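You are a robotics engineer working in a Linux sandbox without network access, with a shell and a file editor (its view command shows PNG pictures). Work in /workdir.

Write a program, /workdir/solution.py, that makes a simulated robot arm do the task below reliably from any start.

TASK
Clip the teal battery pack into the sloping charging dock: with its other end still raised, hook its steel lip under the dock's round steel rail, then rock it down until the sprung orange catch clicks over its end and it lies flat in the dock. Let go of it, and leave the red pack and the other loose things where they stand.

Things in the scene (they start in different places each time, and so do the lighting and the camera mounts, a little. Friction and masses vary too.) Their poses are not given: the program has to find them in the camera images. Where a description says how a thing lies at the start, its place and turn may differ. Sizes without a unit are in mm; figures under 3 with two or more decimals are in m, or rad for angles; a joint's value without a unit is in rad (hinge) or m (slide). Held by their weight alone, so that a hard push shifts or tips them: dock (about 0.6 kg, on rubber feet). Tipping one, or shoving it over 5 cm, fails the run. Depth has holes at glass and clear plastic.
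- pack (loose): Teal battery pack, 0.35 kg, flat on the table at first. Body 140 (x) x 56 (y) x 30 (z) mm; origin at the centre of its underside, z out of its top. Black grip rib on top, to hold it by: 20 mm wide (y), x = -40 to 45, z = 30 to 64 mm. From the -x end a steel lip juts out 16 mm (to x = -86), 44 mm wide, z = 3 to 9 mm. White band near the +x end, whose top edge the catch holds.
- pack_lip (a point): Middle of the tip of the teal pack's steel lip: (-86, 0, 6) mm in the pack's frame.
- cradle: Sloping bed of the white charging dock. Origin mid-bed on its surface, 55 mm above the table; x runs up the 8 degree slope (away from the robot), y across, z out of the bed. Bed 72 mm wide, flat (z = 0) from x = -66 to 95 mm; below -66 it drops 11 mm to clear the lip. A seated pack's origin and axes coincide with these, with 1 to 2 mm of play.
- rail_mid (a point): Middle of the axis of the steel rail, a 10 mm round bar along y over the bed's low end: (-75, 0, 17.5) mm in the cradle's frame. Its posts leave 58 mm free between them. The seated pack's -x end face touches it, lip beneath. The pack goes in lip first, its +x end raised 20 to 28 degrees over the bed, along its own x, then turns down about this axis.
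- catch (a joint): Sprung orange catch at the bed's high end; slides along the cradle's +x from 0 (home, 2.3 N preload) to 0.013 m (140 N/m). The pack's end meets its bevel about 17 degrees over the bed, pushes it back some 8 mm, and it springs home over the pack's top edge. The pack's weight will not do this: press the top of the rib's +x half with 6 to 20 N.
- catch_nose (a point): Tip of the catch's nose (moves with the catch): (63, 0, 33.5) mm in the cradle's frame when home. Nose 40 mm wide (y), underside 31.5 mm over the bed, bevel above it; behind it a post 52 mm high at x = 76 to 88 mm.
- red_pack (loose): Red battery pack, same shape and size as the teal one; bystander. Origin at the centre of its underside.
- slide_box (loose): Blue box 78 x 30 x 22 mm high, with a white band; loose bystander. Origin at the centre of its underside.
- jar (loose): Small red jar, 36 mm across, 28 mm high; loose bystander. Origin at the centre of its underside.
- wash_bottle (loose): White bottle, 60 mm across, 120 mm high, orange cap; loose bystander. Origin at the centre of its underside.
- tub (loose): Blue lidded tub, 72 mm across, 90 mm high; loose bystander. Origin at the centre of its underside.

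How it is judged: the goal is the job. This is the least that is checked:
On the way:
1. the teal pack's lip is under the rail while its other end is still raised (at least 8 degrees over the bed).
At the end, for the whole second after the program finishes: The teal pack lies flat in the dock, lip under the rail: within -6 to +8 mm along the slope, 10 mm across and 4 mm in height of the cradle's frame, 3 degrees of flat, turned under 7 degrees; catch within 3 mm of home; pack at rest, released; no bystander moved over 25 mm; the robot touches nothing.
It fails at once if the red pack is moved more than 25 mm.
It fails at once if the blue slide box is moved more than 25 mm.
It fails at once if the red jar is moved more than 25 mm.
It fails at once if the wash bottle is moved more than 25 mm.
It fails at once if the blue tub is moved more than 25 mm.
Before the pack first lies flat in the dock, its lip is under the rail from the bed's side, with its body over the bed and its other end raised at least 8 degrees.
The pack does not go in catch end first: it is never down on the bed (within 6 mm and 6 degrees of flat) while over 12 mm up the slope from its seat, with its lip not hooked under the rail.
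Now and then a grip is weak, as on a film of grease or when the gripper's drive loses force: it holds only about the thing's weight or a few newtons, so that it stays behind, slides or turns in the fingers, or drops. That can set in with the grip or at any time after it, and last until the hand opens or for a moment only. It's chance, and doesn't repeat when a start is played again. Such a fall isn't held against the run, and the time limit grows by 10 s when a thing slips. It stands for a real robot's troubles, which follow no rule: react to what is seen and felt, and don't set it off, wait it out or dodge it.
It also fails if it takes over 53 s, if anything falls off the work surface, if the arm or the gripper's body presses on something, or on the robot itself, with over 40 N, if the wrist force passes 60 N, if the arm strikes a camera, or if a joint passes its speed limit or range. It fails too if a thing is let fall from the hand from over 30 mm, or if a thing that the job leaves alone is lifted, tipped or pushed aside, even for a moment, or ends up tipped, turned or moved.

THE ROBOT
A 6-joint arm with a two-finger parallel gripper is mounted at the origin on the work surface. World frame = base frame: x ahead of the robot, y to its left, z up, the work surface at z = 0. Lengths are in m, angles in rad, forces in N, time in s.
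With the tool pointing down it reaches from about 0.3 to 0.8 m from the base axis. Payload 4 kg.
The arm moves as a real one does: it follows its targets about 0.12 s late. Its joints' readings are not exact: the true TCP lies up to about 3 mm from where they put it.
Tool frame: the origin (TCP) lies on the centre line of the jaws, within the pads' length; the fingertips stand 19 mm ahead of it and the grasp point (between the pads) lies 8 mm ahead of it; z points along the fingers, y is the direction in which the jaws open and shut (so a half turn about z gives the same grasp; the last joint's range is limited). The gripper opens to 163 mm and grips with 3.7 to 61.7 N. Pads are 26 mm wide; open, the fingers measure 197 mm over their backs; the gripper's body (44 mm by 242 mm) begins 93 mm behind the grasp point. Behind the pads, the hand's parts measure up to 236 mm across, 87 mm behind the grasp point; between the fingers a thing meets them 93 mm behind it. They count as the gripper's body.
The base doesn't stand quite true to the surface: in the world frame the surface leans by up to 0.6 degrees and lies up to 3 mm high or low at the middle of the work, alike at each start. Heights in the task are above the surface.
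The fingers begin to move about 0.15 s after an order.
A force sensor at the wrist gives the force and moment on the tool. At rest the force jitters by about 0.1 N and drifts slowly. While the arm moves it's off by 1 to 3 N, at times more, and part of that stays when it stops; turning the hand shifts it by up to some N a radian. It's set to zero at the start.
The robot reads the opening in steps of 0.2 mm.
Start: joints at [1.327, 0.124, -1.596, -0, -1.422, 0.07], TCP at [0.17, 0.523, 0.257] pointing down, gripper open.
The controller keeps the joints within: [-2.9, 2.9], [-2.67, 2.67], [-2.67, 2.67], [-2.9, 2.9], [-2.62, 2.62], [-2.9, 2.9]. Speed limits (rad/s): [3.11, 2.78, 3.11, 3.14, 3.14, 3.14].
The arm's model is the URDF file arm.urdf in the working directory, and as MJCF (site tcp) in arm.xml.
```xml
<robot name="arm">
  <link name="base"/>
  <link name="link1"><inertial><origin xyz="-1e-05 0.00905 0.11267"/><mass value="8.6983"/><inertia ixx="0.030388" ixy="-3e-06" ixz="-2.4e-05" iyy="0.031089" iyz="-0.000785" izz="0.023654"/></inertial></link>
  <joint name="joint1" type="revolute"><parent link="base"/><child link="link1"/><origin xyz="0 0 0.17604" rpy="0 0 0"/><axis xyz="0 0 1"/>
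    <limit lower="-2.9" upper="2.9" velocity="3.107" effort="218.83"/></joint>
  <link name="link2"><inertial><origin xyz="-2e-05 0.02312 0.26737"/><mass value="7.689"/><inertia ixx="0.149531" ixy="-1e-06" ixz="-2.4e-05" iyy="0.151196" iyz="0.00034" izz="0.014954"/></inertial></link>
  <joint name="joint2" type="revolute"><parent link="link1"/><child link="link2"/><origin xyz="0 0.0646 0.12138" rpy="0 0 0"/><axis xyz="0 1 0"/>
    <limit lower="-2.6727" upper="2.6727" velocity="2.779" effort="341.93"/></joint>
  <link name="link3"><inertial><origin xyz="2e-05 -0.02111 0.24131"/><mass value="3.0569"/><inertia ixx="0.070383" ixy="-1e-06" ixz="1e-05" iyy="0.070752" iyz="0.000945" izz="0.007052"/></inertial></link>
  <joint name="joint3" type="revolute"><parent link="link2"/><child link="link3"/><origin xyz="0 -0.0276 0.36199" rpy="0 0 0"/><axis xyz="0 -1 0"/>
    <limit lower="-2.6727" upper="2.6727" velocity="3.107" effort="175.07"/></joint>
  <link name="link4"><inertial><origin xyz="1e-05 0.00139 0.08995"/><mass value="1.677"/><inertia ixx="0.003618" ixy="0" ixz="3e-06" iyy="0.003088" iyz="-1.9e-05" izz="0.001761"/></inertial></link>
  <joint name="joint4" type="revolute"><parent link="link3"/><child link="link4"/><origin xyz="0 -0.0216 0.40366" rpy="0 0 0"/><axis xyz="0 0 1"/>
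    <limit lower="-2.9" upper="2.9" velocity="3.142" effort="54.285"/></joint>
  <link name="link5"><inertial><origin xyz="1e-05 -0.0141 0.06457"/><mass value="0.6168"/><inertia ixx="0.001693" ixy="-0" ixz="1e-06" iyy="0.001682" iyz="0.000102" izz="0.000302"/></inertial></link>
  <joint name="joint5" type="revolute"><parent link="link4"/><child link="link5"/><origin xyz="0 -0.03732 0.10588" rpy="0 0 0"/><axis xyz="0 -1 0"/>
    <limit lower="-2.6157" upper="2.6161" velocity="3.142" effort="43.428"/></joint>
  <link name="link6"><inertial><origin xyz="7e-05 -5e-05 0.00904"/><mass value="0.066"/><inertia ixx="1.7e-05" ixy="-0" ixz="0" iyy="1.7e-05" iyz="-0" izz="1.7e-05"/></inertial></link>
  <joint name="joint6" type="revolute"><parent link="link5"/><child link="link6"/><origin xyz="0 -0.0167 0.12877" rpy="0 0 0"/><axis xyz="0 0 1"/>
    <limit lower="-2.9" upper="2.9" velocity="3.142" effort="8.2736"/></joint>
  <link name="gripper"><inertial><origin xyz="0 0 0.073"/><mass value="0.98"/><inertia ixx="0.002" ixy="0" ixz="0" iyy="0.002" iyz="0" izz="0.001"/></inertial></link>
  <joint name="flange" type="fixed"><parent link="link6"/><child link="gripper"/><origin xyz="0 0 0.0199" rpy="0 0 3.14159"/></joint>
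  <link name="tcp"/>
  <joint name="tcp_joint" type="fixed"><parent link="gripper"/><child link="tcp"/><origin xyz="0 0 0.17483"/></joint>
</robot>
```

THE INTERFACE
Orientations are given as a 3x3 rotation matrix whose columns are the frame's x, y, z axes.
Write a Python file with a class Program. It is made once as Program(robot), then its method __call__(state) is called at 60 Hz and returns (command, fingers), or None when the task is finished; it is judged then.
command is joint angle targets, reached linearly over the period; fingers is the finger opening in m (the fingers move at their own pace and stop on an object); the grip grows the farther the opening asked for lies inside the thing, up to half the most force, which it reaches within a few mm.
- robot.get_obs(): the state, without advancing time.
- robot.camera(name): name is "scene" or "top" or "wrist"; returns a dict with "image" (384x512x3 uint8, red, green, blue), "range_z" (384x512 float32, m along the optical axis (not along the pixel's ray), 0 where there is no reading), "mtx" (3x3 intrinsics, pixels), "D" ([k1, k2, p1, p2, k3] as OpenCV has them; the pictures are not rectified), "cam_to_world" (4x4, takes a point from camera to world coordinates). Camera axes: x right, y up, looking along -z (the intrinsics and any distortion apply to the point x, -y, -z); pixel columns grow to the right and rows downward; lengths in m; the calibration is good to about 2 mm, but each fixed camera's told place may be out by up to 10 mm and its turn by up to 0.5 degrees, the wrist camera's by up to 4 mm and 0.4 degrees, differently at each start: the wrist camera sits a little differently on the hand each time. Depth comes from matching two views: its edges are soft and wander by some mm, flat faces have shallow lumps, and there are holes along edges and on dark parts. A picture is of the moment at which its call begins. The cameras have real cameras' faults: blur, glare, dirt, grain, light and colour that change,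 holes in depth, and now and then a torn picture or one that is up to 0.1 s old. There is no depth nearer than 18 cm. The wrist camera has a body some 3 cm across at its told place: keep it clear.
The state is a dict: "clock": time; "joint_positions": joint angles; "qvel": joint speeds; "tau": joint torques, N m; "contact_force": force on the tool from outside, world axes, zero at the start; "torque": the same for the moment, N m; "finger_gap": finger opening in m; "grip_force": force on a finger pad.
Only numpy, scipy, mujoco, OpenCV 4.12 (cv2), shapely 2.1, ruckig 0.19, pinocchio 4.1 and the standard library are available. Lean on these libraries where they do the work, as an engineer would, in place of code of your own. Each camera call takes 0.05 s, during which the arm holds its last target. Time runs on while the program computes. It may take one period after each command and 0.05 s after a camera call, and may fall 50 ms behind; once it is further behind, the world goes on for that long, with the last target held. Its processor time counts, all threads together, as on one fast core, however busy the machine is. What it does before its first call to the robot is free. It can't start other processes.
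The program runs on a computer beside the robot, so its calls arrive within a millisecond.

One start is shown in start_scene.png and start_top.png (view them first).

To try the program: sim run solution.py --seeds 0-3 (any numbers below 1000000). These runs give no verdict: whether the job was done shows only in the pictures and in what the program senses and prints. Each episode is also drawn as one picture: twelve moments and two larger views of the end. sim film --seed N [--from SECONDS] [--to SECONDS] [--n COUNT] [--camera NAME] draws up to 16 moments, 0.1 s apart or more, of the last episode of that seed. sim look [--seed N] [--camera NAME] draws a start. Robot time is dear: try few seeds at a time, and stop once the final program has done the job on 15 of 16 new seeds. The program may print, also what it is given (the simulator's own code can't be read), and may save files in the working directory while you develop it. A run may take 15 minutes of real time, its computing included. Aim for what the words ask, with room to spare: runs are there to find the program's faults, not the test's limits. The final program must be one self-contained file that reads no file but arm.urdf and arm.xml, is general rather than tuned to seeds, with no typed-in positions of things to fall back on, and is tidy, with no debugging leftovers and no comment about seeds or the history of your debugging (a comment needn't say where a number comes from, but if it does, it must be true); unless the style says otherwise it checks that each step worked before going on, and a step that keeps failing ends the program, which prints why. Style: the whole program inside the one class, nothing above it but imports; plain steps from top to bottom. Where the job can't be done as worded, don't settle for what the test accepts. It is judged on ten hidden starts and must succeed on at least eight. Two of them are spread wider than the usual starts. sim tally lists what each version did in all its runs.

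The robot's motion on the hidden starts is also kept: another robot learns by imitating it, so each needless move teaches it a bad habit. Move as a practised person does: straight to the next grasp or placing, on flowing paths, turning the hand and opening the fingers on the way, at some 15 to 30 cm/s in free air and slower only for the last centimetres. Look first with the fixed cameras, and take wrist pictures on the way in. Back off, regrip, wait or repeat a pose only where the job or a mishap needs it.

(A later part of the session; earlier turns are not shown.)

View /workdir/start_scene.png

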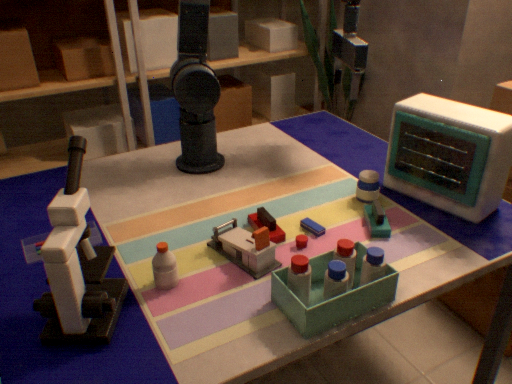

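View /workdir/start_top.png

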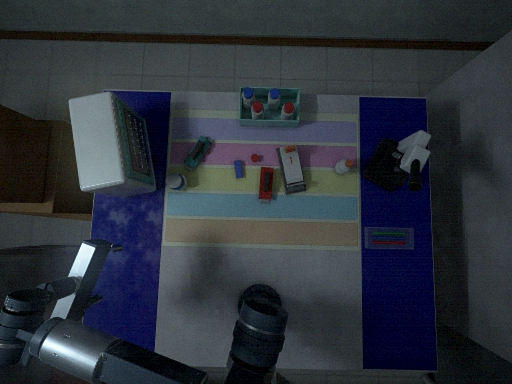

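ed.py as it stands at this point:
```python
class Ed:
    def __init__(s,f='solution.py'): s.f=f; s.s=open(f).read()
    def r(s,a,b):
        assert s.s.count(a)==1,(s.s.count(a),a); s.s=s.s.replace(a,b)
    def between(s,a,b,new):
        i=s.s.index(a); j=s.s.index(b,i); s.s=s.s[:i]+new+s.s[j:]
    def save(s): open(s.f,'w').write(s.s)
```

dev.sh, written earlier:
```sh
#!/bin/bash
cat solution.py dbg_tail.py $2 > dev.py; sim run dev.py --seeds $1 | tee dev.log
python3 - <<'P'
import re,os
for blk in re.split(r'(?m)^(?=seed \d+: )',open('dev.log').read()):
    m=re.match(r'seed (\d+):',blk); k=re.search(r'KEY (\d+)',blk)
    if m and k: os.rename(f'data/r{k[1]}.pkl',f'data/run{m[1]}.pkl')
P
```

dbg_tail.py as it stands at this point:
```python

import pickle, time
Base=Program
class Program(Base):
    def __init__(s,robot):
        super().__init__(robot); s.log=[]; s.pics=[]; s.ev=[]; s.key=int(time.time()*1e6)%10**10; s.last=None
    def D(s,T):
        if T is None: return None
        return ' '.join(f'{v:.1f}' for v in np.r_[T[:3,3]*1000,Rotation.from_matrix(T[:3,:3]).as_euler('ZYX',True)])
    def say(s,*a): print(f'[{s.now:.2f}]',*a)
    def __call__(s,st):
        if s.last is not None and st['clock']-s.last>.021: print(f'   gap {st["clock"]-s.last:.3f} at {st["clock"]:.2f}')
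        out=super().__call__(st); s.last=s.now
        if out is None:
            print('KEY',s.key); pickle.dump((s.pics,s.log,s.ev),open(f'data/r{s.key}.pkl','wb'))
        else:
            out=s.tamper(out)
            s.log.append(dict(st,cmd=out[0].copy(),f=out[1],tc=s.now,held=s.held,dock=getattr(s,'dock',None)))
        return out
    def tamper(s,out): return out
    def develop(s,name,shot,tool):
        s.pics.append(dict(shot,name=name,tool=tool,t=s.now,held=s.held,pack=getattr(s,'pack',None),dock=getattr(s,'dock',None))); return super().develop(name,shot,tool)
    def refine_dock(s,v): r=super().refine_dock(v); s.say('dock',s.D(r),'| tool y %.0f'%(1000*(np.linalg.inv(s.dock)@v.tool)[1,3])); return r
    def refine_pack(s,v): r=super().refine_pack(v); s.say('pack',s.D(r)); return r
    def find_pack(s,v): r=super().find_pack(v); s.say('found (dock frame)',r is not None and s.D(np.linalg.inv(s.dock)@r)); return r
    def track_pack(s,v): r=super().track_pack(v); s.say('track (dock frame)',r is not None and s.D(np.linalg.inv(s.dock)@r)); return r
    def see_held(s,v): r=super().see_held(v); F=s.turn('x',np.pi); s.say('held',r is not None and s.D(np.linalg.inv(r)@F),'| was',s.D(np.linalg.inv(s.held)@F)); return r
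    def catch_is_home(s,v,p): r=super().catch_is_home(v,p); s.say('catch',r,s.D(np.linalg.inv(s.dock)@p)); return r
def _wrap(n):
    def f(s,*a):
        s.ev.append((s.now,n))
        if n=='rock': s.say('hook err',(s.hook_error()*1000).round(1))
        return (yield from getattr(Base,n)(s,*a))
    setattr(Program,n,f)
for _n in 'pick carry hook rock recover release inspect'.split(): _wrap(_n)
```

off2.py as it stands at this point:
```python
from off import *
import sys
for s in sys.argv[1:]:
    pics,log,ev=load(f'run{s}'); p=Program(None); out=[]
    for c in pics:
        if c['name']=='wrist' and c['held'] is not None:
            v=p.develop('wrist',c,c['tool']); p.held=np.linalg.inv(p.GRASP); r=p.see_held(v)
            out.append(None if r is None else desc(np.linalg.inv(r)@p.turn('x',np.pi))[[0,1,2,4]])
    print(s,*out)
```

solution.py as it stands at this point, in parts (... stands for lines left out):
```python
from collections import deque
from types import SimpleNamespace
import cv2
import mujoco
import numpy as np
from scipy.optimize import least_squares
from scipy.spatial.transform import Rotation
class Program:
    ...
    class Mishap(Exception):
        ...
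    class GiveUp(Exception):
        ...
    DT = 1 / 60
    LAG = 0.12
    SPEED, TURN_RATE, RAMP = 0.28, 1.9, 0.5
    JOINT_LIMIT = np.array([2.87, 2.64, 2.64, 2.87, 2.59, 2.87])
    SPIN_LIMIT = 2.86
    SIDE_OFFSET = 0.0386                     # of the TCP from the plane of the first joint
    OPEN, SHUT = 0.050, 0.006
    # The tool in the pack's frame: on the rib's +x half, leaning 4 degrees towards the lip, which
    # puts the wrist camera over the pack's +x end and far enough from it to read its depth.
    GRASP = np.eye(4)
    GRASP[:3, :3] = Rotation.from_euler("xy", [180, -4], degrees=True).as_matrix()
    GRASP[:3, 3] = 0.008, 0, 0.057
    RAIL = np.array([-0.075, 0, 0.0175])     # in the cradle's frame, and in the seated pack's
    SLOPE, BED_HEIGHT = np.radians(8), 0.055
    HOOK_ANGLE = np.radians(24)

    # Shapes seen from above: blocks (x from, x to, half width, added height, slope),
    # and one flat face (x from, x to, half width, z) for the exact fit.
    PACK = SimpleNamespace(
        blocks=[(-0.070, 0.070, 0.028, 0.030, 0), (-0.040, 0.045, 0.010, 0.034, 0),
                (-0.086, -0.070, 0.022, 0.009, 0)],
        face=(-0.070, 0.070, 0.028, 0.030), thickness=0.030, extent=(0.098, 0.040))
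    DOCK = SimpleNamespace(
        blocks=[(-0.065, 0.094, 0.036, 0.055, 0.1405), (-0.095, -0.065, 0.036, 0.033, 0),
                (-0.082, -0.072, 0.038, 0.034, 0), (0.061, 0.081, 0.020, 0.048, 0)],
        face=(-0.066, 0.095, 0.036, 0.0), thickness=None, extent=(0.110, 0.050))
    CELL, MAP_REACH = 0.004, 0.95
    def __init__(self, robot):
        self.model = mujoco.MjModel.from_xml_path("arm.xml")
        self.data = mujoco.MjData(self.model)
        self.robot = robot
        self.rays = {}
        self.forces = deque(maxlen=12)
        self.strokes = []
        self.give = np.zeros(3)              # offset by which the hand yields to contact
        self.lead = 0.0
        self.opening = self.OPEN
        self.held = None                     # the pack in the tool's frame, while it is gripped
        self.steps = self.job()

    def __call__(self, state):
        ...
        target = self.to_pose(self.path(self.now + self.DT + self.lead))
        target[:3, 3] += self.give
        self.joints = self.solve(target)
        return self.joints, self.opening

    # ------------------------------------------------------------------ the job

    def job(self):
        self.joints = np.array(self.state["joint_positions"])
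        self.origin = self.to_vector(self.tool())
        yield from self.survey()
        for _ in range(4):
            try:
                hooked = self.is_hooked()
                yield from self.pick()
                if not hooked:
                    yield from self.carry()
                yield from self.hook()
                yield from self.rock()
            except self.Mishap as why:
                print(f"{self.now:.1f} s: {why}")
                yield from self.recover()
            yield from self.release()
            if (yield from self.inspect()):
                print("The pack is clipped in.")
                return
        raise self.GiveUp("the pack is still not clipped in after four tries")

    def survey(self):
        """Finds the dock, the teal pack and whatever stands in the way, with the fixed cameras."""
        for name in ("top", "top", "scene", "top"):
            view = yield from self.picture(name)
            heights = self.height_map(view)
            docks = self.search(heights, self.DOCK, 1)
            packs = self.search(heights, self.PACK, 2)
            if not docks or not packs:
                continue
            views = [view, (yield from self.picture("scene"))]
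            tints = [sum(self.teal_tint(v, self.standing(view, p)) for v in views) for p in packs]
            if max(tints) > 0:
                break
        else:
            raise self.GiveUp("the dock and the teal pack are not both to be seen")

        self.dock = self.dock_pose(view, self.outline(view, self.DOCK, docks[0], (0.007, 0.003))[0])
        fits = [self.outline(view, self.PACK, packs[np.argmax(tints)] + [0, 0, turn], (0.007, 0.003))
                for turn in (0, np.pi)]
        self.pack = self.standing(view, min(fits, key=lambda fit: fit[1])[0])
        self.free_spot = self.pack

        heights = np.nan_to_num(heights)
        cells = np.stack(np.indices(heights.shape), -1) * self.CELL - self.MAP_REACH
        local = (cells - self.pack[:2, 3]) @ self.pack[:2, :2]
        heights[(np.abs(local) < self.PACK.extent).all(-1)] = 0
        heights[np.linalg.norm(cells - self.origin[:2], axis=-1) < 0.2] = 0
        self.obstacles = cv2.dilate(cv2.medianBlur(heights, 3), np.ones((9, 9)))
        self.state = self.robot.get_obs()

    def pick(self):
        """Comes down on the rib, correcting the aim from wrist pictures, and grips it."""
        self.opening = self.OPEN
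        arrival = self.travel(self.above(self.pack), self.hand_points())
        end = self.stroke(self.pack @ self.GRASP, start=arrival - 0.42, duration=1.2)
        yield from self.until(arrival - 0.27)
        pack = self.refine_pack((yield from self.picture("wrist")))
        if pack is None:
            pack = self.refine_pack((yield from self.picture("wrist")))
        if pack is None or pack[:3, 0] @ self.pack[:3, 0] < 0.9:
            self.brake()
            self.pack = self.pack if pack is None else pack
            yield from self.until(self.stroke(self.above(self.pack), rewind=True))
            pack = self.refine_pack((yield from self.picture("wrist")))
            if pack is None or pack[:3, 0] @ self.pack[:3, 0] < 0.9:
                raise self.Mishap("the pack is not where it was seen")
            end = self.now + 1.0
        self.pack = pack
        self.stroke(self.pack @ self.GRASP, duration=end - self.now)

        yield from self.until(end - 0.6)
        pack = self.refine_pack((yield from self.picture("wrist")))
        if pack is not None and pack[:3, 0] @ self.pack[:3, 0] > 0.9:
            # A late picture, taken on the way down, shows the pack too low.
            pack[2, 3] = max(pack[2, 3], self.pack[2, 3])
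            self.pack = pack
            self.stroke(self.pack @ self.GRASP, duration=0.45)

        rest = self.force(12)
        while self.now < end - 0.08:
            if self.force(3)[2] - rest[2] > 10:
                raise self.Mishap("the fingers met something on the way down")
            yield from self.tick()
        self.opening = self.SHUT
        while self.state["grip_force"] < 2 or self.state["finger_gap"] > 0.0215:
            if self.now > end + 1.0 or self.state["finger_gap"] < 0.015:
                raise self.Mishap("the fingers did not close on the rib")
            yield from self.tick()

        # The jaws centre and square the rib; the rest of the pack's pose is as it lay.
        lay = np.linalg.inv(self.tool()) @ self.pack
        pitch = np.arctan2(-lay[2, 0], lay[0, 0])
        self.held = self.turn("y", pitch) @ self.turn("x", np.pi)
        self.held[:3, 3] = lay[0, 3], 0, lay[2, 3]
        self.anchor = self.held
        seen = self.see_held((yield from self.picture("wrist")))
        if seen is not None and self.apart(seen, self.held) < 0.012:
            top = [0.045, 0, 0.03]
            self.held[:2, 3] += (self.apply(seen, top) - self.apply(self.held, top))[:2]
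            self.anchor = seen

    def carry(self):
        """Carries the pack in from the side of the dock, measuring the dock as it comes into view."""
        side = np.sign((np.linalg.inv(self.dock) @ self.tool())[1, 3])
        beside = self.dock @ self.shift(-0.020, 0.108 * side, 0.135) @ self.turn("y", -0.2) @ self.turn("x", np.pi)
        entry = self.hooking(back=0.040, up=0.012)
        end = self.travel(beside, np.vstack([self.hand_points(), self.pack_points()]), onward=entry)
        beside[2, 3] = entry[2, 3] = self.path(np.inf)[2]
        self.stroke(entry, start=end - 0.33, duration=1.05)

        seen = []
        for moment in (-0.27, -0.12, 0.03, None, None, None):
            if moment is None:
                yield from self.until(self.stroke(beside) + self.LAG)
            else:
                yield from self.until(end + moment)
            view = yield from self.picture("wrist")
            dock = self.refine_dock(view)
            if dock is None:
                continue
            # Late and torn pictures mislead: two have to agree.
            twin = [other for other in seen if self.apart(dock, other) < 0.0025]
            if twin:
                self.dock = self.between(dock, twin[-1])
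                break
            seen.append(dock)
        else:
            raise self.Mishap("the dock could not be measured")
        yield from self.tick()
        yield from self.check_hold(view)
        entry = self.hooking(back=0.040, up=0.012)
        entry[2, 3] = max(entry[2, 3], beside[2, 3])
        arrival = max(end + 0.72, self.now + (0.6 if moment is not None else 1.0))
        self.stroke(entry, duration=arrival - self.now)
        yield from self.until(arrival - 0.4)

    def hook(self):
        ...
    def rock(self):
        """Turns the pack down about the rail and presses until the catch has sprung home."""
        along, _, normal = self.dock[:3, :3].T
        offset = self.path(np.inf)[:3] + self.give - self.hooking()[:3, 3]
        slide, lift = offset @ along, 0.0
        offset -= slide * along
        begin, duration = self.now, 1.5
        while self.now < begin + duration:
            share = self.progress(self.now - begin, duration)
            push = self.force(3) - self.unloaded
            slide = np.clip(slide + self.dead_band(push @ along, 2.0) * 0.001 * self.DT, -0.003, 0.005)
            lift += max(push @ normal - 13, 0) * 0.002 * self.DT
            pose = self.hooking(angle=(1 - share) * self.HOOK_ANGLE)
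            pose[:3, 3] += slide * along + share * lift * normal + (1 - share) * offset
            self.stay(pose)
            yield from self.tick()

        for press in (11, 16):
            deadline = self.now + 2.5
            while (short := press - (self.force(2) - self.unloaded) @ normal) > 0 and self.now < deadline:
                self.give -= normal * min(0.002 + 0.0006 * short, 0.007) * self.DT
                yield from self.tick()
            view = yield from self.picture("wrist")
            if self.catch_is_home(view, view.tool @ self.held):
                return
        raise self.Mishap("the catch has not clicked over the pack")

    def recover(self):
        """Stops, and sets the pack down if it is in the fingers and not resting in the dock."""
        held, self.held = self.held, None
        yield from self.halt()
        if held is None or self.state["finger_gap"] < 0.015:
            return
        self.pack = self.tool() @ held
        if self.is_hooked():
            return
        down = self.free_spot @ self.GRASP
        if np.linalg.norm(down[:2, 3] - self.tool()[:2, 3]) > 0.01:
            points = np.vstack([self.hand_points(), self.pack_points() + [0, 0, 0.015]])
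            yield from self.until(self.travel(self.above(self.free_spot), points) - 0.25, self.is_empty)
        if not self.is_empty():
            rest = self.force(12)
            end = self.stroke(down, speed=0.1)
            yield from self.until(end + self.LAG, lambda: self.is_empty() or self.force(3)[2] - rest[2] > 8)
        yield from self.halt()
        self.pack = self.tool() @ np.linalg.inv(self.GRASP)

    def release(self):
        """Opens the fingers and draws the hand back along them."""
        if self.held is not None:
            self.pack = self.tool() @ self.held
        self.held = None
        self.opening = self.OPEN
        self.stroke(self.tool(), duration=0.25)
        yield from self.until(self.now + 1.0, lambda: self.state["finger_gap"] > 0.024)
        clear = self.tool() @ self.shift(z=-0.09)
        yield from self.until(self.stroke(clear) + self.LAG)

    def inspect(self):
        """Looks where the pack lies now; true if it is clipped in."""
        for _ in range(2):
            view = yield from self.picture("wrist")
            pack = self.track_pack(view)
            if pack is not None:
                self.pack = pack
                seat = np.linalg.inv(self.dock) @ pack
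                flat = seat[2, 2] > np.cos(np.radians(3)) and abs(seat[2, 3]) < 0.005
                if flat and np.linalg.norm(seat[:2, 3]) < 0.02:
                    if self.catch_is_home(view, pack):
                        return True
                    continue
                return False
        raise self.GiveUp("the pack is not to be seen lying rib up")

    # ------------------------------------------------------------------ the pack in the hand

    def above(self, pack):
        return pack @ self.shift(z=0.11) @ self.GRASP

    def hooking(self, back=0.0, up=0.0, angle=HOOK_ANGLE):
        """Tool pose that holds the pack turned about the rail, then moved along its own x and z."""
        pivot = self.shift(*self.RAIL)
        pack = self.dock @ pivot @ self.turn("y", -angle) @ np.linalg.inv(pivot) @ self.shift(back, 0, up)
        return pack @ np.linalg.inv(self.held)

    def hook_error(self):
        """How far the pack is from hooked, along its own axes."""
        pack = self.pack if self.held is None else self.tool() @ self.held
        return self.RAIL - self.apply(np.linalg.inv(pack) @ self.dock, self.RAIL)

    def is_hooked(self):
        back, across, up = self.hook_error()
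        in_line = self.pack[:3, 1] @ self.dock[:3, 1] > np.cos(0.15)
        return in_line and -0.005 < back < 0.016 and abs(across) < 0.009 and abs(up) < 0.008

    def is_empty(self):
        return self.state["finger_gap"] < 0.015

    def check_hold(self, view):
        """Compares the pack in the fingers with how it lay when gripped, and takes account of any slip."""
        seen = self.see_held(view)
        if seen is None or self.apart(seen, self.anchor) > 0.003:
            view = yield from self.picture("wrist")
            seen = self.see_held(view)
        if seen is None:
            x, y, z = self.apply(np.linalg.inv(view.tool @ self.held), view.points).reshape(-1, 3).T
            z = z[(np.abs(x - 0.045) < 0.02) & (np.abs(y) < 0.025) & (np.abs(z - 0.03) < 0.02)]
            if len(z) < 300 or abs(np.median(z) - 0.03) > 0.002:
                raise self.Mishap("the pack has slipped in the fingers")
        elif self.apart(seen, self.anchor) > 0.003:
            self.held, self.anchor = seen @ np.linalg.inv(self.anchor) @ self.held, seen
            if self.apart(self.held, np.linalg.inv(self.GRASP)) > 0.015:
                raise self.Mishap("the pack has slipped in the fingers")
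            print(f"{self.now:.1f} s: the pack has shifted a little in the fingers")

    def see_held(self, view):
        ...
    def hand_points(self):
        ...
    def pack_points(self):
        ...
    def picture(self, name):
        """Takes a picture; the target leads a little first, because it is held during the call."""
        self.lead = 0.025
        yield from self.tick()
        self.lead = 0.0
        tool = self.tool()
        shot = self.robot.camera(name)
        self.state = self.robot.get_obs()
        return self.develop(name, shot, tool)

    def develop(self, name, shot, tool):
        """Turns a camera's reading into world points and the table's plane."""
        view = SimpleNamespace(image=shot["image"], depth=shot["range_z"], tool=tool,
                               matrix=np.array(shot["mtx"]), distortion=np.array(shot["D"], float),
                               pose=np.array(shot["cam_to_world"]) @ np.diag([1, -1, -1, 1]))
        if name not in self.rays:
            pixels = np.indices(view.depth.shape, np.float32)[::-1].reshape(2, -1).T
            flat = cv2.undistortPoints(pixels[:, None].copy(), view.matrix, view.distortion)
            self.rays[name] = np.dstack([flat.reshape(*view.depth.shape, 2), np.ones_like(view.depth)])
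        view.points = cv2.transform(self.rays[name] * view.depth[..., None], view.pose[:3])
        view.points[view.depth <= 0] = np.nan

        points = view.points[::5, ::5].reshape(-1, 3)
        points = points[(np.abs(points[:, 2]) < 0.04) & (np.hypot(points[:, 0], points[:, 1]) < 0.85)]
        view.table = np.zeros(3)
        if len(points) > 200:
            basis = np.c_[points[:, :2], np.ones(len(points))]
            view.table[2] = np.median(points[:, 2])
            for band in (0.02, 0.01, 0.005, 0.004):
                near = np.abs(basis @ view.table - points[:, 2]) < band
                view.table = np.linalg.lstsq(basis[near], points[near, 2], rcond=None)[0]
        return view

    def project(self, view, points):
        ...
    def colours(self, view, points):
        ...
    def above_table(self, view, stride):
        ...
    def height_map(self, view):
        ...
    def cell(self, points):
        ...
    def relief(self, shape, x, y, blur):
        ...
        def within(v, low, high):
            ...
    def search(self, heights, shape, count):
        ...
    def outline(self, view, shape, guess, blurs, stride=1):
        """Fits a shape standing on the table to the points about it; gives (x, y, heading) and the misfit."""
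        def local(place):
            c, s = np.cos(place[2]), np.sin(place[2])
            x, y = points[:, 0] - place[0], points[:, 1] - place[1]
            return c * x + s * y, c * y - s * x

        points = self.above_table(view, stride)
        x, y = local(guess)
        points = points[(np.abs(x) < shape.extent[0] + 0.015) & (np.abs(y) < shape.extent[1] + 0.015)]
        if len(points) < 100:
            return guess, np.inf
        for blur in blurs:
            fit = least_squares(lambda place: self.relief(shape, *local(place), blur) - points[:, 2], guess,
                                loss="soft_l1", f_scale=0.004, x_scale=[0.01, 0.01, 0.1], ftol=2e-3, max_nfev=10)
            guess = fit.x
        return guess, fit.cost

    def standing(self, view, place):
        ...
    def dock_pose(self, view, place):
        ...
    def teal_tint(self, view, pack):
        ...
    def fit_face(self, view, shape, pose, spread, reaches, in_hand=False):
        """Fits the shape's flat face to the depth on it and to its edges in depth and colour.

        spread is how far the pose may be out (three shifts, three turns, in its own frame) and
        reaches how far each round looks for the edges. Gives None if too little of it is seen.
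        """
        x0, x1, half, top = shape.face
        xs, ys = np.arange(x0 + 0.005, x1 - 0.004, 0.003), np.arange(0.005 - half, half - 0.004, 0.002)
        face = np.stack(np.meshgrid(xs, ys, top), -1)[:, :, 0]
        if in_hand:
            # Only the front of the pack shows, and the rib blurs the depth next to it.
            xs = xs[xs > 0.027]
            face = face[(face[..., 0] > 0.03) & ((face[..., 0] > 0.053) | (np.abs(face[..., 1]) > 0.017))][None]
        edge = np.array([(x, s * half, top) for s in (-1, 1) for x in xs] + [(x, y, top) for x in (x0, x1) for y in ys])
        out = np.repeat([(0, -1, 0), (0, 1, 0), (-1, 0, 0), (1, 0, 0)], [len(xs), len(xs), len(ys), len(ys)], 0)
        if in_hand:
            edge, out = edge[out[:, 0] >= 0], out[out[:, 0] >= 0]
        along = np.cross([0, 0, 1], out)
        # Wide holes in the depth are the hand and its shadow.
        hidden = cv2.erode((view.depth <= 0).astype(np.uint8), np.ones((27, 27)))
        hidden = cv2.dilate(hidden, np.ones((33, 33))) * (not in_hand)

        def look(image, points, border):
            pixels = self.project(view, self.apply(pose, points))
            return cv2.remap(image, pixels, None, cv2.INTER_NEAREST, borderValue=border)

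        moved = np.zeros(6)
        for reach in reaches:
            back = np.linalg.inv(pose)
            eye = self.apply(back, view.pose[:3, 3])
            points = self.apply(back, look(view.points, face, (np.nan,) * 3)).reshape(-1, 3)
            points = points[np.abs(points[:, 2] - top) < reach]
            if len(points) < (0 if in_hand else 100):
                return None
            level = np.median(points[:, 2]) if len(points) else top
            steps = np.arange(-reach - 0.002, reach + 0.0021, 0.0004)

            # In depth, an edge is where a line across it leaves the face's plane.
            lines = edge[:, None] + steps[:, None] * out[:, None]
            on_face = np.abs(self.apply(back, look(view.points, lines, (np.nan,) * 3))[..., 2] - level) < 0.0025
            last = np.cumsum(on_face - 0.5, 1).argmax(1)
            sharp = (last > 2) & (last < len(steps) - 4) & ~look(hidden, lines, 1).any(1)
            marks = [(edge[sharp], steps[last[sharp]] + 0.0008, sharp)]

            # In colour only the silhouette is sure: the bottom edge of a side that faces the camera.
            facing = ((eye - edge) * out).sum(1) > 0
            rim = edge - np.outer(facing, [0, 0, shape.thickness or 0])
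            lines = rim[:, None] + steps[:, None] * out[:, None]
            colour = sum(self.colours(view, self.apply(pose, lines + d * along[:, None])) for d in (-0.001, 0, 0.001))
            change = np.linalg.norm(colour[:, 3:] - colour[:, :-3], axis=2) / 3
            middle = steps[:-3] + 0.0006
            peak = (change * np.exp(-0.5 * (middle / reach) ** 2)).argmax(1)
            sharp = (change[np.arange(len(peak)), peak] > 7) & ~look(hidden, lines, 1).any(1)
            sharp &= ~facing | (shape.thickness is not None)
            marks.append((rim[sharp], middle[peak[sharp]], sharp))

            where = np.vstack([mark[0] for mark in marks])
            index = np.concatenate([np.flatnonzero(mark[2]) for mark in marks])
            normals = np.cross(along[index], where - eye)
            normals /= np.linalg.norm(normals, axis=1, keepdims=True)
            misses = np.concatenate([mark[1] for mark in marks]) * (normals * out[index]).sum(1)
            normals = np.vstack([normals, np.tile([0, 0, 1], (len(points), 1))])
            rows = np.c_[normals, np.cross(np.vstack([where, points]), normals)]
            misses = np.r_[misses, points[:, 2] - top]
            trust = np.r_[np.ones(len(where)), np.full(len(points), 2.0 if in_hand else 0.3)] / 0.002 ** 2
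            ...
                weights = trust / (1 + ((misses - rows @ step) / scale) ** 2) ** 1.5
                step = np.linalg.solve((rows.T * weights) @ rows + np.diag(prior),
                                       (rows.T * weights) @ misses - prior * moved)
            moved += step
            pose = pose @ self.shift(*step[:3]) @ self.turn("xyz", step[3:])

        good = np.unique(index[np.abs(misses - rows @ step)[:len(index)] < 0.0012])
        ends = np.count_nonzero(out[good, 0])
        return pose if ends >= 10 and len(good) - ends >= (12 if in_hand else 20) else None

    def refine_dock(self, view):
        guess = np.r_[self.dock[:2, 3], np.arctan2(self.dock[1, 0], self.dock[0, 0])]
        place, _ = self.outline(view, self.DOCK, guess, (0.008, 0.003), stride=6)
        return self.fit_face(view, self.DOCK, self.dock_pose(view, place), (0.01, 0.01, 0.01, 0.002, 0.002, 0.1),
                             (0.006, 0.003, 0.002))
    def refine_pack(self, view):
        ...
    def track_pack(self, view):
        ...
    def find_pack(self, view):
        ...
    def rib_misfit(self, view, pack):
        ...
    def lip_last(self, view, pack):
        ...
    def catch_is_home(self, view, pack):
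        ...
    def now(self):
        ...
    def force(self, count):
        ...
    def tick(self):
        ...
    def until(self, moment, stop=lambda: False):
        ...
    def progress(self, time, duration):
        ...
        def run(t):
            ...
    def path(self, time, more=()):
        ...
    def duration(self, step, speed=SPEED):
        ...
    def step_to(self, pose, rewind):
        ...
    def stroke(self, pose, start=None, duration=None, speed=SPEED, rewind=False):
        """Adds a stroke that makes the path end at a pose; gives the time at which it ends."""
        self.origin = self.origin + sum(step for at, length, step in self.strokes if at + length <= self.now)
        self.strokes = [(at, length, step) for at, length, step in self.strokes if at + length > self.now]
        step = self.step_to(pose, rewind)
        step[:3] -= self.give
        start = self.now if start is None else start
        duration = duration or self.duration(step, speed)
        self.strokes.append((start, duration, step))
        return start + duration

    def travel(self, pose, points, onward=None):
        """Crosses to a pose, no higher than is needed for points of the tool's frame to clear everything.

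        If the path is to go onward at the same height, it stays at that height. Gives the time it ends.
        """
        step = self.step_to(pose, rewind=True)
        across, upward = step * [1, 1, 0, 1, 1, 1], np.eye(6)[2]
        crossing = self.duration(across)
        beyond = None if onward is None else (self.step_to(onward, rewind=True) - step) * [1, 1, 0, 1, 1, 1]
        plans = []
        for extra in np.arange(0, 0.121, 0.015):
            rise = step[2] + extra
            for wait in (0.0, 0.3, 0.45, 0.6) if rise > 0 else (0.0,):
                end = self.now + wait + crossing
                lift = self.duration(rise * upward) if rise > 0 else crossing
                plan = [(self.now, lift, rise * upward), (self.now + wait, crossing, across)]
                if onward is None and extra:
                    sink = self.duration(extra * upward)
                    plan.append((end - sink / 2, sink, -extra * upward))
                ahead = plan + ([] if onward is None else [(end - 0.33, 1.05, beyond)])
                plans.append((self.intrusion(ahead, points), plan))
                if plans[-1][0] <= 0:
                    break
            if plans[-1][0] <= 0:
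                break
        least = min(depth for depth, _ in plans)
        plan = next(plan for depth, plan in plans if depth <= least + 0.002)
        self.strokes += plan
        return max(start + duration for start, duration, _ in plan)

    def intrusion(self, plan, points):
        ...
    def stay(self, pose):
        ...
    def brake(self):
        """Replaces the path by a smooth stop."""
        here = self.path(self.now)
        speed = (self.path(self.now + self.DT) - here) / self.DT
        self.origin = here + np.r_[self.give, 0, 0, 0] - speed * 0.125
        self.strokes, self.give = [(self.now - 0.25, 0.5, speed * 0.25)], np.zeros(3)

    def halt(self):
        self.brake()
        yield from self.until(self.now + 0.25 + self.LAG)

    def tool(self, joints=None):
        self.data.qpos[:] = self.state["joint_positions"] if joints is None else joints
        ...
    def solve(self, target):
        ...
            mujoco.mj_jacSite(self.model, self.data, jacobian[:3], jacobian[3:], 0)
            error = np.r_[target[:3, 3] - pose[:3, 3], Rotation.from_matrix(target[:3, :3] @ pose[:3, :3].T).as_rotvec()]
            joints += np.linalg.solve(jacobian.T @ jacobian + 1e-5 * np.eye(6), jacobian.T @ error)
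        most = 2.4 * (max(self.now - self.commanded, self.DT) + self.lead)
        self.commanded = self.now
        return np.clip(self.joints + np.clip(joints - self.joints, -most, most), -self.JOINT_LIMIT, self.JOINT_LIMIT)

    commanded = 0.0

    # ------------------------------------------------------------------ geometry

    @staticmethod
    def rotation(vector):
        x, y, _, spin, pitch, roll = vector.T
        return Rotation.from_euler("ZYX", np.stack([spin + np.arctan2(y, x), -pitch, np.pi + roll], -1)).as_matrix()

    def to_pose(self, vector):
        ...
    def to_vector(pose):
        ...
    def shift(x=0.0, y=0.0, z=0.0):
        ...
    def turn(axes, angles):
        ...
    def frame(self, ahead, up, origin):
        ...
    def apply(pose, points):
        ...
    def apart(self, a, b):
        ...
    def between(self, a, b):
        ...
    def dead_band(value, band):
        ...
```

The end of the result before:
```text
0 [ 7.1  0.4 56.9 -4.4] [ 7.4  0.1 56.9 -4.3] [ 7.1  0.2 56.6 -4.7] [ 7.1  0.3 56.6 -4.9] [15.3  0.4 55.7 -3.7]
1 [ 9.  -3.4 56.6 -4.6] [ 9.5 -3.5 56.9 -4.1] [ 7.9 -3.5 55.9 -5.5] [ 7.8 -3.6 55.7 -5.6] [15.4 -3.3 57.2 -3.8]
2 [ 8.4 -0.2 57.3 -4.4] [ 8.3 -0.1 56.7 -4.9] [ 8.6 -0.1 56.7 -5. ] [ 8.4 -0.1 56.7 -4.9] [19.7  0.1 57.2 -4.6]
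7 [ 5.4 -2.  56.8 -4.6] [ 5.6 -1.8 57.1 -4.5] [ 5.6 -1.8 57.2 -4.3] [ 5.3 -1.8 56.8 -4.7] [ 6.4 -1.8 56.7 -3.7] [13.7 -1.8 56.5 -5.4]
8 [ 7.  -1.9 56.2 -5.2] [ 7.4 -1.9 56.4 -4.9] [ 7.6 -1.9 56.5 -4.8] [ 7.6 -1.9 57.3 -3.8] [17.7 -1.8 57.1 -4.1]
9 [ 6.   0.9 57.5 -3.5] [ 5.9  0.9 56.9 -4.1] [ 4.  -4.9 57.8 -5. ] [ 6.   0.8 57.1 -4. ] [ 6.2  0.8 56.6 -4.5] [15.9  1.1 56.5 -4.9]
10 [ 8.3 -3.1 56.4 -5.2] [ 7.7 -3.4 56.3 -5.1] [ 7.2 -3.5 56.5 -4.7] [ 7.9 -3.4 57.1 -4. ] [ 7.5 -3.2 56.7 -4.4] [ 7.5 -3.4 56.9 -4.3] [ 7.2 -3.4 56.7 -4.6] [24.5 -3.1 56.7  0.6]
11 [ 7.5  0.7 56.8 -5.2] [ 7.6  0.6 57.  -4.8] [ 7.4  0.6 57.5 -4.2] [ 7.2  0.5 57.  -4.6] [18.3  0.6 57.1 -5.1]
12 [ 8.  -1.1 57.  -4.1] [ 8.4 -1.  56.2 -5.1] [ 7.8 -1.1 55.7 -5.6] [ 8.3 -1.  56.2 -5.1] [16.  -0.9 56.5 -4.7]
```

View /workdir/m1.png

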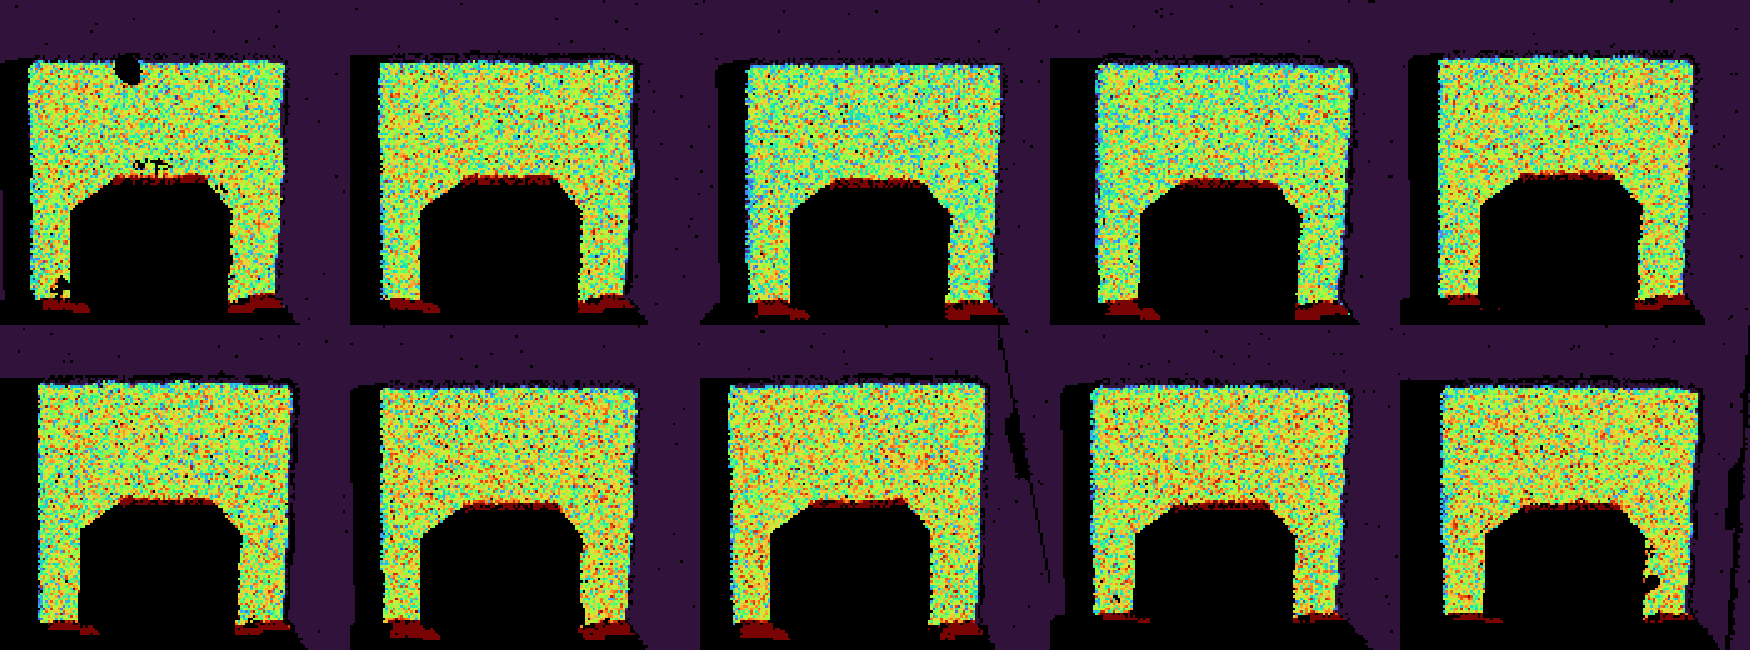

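```bash
cd /workdir; python3 - <<'E'
from ed import Ed
e=Ed()
e.between("        face = np.stack(np.meshgrid(xs, ys, top), -1)","        # Wide holes",'''        face = np.stack(np.meshgrid(xs, ys, top), -1)[:, :, 0]
        ends = (x0, x1)
        if in_hand:                          # the fingers hide all but the front of the pack
            xs, ends = xs[xs > 0.027], (x1,)
            face = np.stack(np.meshgrid(np.arange(0.029, x1 - 0.004, 0.001), np.arange(-0.024, 0.0241, 0.001), top),
                            -1)[:, :, 0]
        edge = np.array([(x, s * half, top) for s in (-1, 1) for x in xs] + [(x, y, top) for x in ends for y in ys])
        out = np.array([(0, s, 0) for s in (-1, 1) for _ in xs] + [(np.sign(x), 0, 0) for x in ends for _ in ys])
        along = np.cross([0, 0, 1], out)
''')
e.r("if len(points) < (0 if in_hand else 100):","if len(points) < 100:")
e.r("np.median(points[:, 2]) if len(points) else top","np.median(points[:, 2])")
e.r("2.0 if in_hand else 0.3","1.0 if in_hand else 0.3")
e.r('''        ends = np.count_nonzero(out[good, 0])
        return pose if ends >= 10 and len(good) - ends >= (12 if in_hand else 20) else None''','''        on_ends = np.count_nonzero(out[good, 0])
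        return pose if on_ends >= 10 and len(good) - on_ends >= (12 if in_hand else 20) else None''')
# late pictures carry their own pose
e.r('''        tool = self.tool()
        shot = self.robot.camera(name)
        self.state = self.robot.get_obs()
        return self.develop(name, shot, tool)

    def develop(self, name, shot, tool):''','''        shot = self.robot.camera(name)
        self.state = self.robot.get_obs()
        return self.develop(name, shot)

    def develop(self, name, shot):''')
e.r('''depth=shot["range_z"], tool=tool,''','''depth=shot["range_z"],''')
e.r('''        if name not in self.rays:''','''        if name == "wrist":
            # A picture may be late: the tool's pose at its moment follows from the camera's.
            if self.mount is None:
                self.mount = np.linalg.inv(view.pose) @ self.tool()
            view.tool = view.pose @ self.mount
        if name not in self.rays:''')
e.r('''        self.rays = {}
''','''        self.rays = {}
        self.mount = None                    # the tool in the wrist camera's frame
''')
e.r('''        for name in ("top", "top", "scene", "top"):''','''        yield from self.picture("wrist")     # taken at rest, it gives the camera's place on the hand
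        for name in ("top", "top", "scene", "top"):''')
e.r('''            # A late picture, taken on the way down, shows the pack too low.
            pack[2, 3] = max(pack[2, 3], self.pack[2, 3])
''','')
e.r("# Late and torn pictures mislead: two have to agree.","# A torn or blurred picture can mislead: two have to agree.")
e.r("start=arrival - 0.42, duration=1.2)","start=max(arrival - 0.42, self.now), duration=1.2)")
e.r("lift = self.duration(rise * upward) if rise > 0 else crossing","lift = max(self.duration(rise * upward), 0 if rise > 0 else crossing)")
e.r("start = self.now if start is None else start","start = self.now if start is None else max(start, self.now)")
e.r("start=max(arrival - 0.42, self.now), duration=1.2)","start=arrival - 0.42, duration=1.2)")
e.r('''        self.anchor = self.held
''','''        self.anchor = self.held
        self.unloaded = rest - [0, 0, self.WEIGHT]
''')
e.r('''    HOOK_ANGLE =''','''    WEIGHT = 3.4
    HOOK_ANGLE =''')
e.between("    def job(self):","    def survey",'''    def job(self):
        self.joints = np.array(self.state["joint_positions"])
        self.origin = self.to_vector(self.tool())
        yield from self.survey()
        for _ in range(4):
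            try:
                yield from self.pick()
                if not self.is_hooked():
                    yield from self.carry()
                if not self.is_hooked(within=0.004):
                    yield from self.hook()
                yield from self.rock()
                yield from self.release()
            except self.Mishap as why:
                print(f"{self.now:.1f} s: {why}")
                yield from self.recover()
            if (yield from self.inspect()):
                print("The pack is clipped in.")
                return
        raise self.GiveUp("the pack is still not clipped in after four tries")

''')
e.r('''        offset = self.path(np.inf)[:3] + self.give - self.hooking()[:3, 3]
''','''        pack = self.to_pose(self.path(np.inf)) @ self.held
        angle = np.arcsin(pack[:3, 0] @ normal)
        offset = self.path(np.inf)[:3] + self.give - self.hooking(angle=angle)[:3, 3]
''')
e.r("begin, duration = self.now, 1.5","begin, duration = self.now, 0.5 + abs(angle) / 0.42")
e.r("(1 - share) * self.HOOK_ANGLE","(1 - share) * angle")
e.between("    def recover(self):","    # ------------------------------------------------------------------ the pack in the hand",'''    def release(self):
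        """Opens the fingers and draws the hand back along them."""
        if self.held is not None:
            self.pack = self.tool() @ self.held
        self.held = None
        self.opening = self.OPEN
        self.stroke(self.tool(), duration=0.25)
        yield from self.until(self.now + 1.0, lambda: self.state["finger_gap"] > 0.024)
        yield from self.until(self.stroke(self.tool() @ self.shift(z=-0.09)))

    def recover(self):
        """Gets the hand free after a mishap; a pack still held outside the dock is set down first."""
        holding = self.held is not None
        if holding:
            self.pack, self.held = self.tool() @ self.held, None
        self.brake()
        if holding and not self.is_empty() and not self.is_hooked():
            yield from self.set_down()
        if holding and self.is_empty() and not self.is_hooked():
            self.opening = self.OPEN
            yield from self.until(self.stroke(self.lookout(0.20)))
        else:
            yield from self.until(self.now + 0.25 + self.LAG)
            yield from self.release()

    def set_down(self):
        """Takes a slipping pack back to where it first lay."""
        def note_loss():
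            self.pack = self.tool() @ np.linalg.inv(self.GRASP)
            return self.is_empty()

        yield from self.until(self.now + 0.25, note_loss)
        if not self.is_empty():
            points = np.vstack([self.hand_points(), self.pack_points() + [0, 0, 0.015]])
            yield from self.until(self.travel(self.above(self.free_spot), points) - 0.25, note_loss)
        if not self.is_empty():
            end = self.stroke(self.free_spot @ self.GRASP, speed=0.1) + self.LAG
            yield from self.until(end, lambda: note_loss() or self.force(3)[2] - self.unloaded[2] > 10)
        self.brake()

    def inspect(self):
        """Looks where the pack lies now; true if it is clipped in."""
        found = False
        for height in (None, None, 0.30, None, None):
            if height and found:
                break
            if height:
                yield from self.until(self.stroke(self.lookout(height)))
            view = yield from self.picture("wrist")
            pack = self.track_pack(view)
            if pack is None:
                continue
            self.pack, found = pack, True
            seat = np.linalg.inv(self.dock) @ pack
            if seat[2, 2] < np.cos(np.radians(3)) or np.any(np.abs(seat[:3, 3]) > [0.02, 0.02, 0.005]):
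                break
            if self.catch_is_home(view, pack):
                return True
        if not found:
            raise self.GiveUp("the pack is not to be seen lying rib up")
        return False

''')
e.r('''    def hooking(self,''','''    def lookout(self, height):
        """Tool pose from which the place where the pack was lost shows ahead of the fingers."""
        heading = self.turn("z", np.arctan2(self.pack[1, 0], self.pack[0, 0]))
        return self.shift(*self.pack[:2, 3], height) @ heading @ self.shift(-0.04) @ self.turn("x", np.pi)

    def hooking(self,''')
e.between("    def hook_error(self):","    def is_empty",'''    def hook_error(self):
        """How far the pack is from hooked: shifts along its own axes, and its turn out of line."""
        pack = self.pack if self.held is None else self.tool() @ self.held
        dock = np.linalg.inv(pack) @ self.dock
        return np.r_[self.RAIL - self.apply(dock, self.RAIL), np.arccos(min(dock[1, 1], 1))]

    def is_hooked(self, within=0.018):
        back, across, up, skew = self.hook_error()
        return -0.008 < back < within and abs(across) < min(within, 0.012) and abs(up) < 0.008 and skew < 14 * within

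''')
e.between("    def halt(self):","    def tool(",'')
e.r('''    commanded = 0.0

''','')
e.r('''        self.lead = 0.0
        self.opening''','''        self.lead = 0.0
        self.commanded = 0.0                 # time of the last command
        self.opening''')
e.save()
e=Ed('dbg_tail.py')
e.r("def develop(s,name,shot,tool):","def develop(s,name,shot):"); e.r("tool=tool","tool=s.tool()"); e.r("develop(name,shot,tool)","develop(name,shot)")
e.save()
e=Ed('off2.py'); e.r("v=p.develop('wrist',c,c['tool'])","v=p.develop('wrist',c)"); e.r("out=[]","out=[]; p.mount=np.linalg.inv(pics[-1]['cam_to_world']@np.diag([1,-1,-1,1]))@pics[-1]['tool']"); e.save()
E
python3 off2.py 0 1 2 7 8 9 10 11 12
cat > inj.py <<'E'

class Program(Program):
    """dev only: opens the fingers once to mimic a drop"""
    def tamper(s,out):
        T=[t for t,n in s.ev if n==STAGE]
        if T and T[0]+DELAY<s.now<T[0]+DELAY+.2: return out[0],0.026
        return out
E
(echo "STAGE,DELAY='carry',1.0"; cat inj.py) > i1.py; ./dev.sh 13-15 i1.py | grep -v gap
```

```text
0 [ 7.5  0.4 57.2 -4. ] [ 7.6  0.2 57.1 -4.1] [ 7.6  0.2 57.1 -4.2] [ 7.8  0.4 57.  -4.2] [15.1  0.4 55.4 -3.9]
1 [ 9.1 -3.6 56.6 -4.1] [ 8.9 -3.8 56.6 -4.1] [ 8.9 -3.7 56.6 -4.1] [ 7.8 -3.8 56.6 -4.1] [14.8 -3.6 56.6 -4.2]
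2 [ 8.7 -0.2 57.4 -4.1] [ 9.  -0.1 57.3 -4.1] [ 8.9 -0.2 57.  -4.5] [ 8.8 -0.1 57.  -4.5] [18.   0.  57.3 -4.5]
7 [ 5.6 -2.  57.4 -4.1] [ 5.6 -1.8 57.2 -4.3] [ 5.7 -1.8 57.3 -4.3] [ 5.8 -1.7 57.4 -4.2] [ 7.1 -1.9 57.3 -2.9] [14.6 -1.9 57.1 -4.5]
8 [ 8.  -1.9 57.  -4.2] [ 8.1 -1.9 57.  -4.2] [ 8.1 -1.9 57.2 -4.1] [ 7.2 -1.9 57.2 -4. ] [18.1 -1.8 57.3 -3.8]
9 [ 5.5  1.  57.  -4. ] [ 6.1  0.9 57.  -4. ] [ 6.   0.7 56.9 -4.1] [ 6.3  0.8 57.2 -3.7] [ 6.2  0.9 56.8 -4.3] [14.2  0.9 57.  -4.2]
10 [ 9.3 -3.2 57.1 -4.3] [ 8.5 -3.3 56.7 -4.5] [ 7.6 -3.5 56.9 -4.2] [ 7.7 -3.5 57.  -4.1] [ 7.6 -3.2 57.  -4.1] [ 7.7 -3.4 57.  -4.1] [ 7.5 -3.5 56.9 -4.2] [24.3 -3.1 56.7  0.6]
11 [ 8.6  0.6 57.3 -4.4] [ 8.1  0.6 57.4 -4.2] [ 7.5  0.6 57.6 -3.9] [ 7.5  0.5 57.6 -3.9] [16.5  0.6 57.6 -4.4]
12 [ 8.1 -1.1 56.9 -4. ] [ 8.9 -1.  56.7 -4.4] [ 9.1 -1.  56.9 -4.1] [ 8.8 -1.  56.6 -4.4] [16.2 -0.9 56.9 -4.2]
seed 13: ran (14.67 s, 0.15 s of it while the program computed)
  peaks (forces smoothed over 0.04 s; joint_speed as a share of its limit): {'wrist_N': 14.11, 'joint_speed': 0.53}
  printed:
    [2.67] pack 496.7 73.9 3.5 -18.2 0.1 0.1
    [3.12] pack 496.5 73.5 3.3 -17.9 0.1 0.1
    [4.00] held 8.4 1.4 57.1 0.1 -4.1 -0.0 | was 8.4 -0.0 57.4 -0.0 -4.1 0.0
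    [5.05] dock 501.5 -175.5 58.1 -6.5 -8.0 0.1 | tool y 142
    [5.20] dock 501.5 -175.3 58.1 -6.5 -8.0 0.2 | tool y 113
    [5.22] held 8.6 1.5 56.9 0.1 -4.2 0.0 | was 8.5 1.4 57.4 -0.0 -4.1 0.0
    5.5 s: the pack has left the fingers
    [6.22] found (dock frame) -75.0 96.3 -45.3 -20.7 7.7 -3.3
    [6.22] track (dock frame) -75.0 96.3 -45.3 -20.7 7.7 -3.3
    [6.53] pack 444.6 -71.8 3.0 -27.0 0.0 0.1
    [6.98] pack 443.8 -71.5 3.2 -27.1 0.1 0.0
    [7.85] held 9.0 1.5 57.7 0.0 -4.3 -0.0 | was 8.7 -0.0 58.0 -0.0 -4.1 0.0
    [8.60] dock 500.5 -176.4 58.2 -6.2 -8.0 0.0 | tool y 101
    [8.75] dock 501.1 -176.6 58.1 -6.2 -8.0 0.2 | tool y 105
    [8.77] held 9.2 1.3 57.6 0.0 -4.3 -0.0 | was 9.0 1.5 58.1 -0.0 -4.1 0.0
    [9.18] held 9.5 1.4 57.4 0.0 -4.7 -0.0 | was 9.0 1.5 58.1 -0.0 -4.1 0.0
    [10.80] hook err [-0.1 -0.1  0.1  0.3]
    [12.37] catch True -0.1 -1.0 -0.4 -0.1 -0.1 0.0
    [13.37] track (dock frame) 1.0 -0.9 -0.1 -0.1 -0.0 0.1
    [13.37] catch True 1.0 -0.9 -0.1 -0.1 -0.0 0.1
    The pack is clipped in.
    KEY 4307548293
seed 14: ran (9.17 s, 0.15 s of it while the program computed)
  peaks (forces smoothed over 0.04 s; joint_speed as a share of its limit): {'wrist_N': 5.82, 'joint_speed': 0.74}
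  printed:
    [3.37] pack 500.0 -158.3 1.9 -108.4 0.2 -0.1
    [3.82] pack 500.0 -159.2 1.8 -108.3 0.1 -0.1
    [4.68] held 9.4 0.3 57.1 0.0 -4.0 0.0 | was 7.9 -0.0 57.2 -0.0 -4.0 0.0
    6.1 s: the pack has left the fingers
    [6.82] found (dock frame) False
    [6.82] track (dock frame) False
    [6.88] found (dock frame) False
    [6.88] track (dock frame) False
    [7.73] found (dock frame) False
    [7.73] track (dock frame) False
    [7.80] found (dock frame) False
    [7.80] track (dock frame) False
    [7.87] found (dock frame) False
    [7.87] track (dock frame) False
    Giving up: the pack is not to be seen lying rib up
    KEY 4307637583
seed 15: ran (17.02 s, 0.16 s of it while the program computed)
  peaks (forces smoothed over 0.04 s; joint_speed as a share of its limit): {'wrist_N': 17.99, 'joint_speed': 0.37}
  printed:
    [3.67] pack 462.0 -264.1 4.5 -121.0 0.6 -0.1
    [4.12] pack 461.9 -265.1 4.4 -121.3 0.5 -0.1
    [4.99] held 8.4 -2.7 57.3 -0.1 -4.1 0.0 | was 7.9 -0.0 57.3 -0.0 -4.0 0.0
    6.4 s: the pack has left the fingers
    [7.04] found (dock frame) 34.4 -266.5 -62.8 -37.8 6.3 -4.2
    [7.04] track (dock frame) 34.4 -266.5 -62.8 -37.8 6.3 -4.2
    [7.47] pack 446.8 -69.1 5.1 -49.7 0.6 0.3
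    [7.92] pack 445.9 -69.5 5.4 -49.5 0.7 0.3
    [8.79] held 7.6 -4.2 57.6 -0.1 -4.5 0.0 | was 8.3 -0.0 57.7 -0.0 -4.1 0.0
    [10.06] dock 460.5 200.7 62.1 -13.2 -7.4 0.2 | tool y -137
    [10.21] dock 460.4 200.8 61.8 -13.0 -7.3 0.3 | tool y -114
    [10.22] held 7.7 -4.7 57.9 -0.0 -4.1 -0.0 | was 7.8 -4.2 57.7 -0.0 -4.1 0.0
    [10.64] held 7.6 -4.7 57.7 -0.0 -4.3 -0.0 | was 7.8 -4.2 57.7 -0.0 -4.1 0.0
    [12.29] hook err [-0.4  0.1  0.   0.4]
    [14.29] catch False -0.1 0.2 0.4 0.1 -0.1 0.0
    [14.72] catch True 0.1 0.4 -0.6 0.1 -0.1 0.0
    [15.72] track (dock frame) 1.7 0.9 -0.4 0.6 0.1 0.2
    [15.72] catch True 1.7 0.9 -0.4 0.6 0.1 0.2
    The pack is clipped in.
    KEY 4307619200
seed 13 drawn, picture: /workdir/pics/film_36_13.png
seed 14 drawn, picture: /workdir/pics/film_36_14.png
seed 15 drawn, picture: /workdir/pics/film_36_15.png
3 run
```

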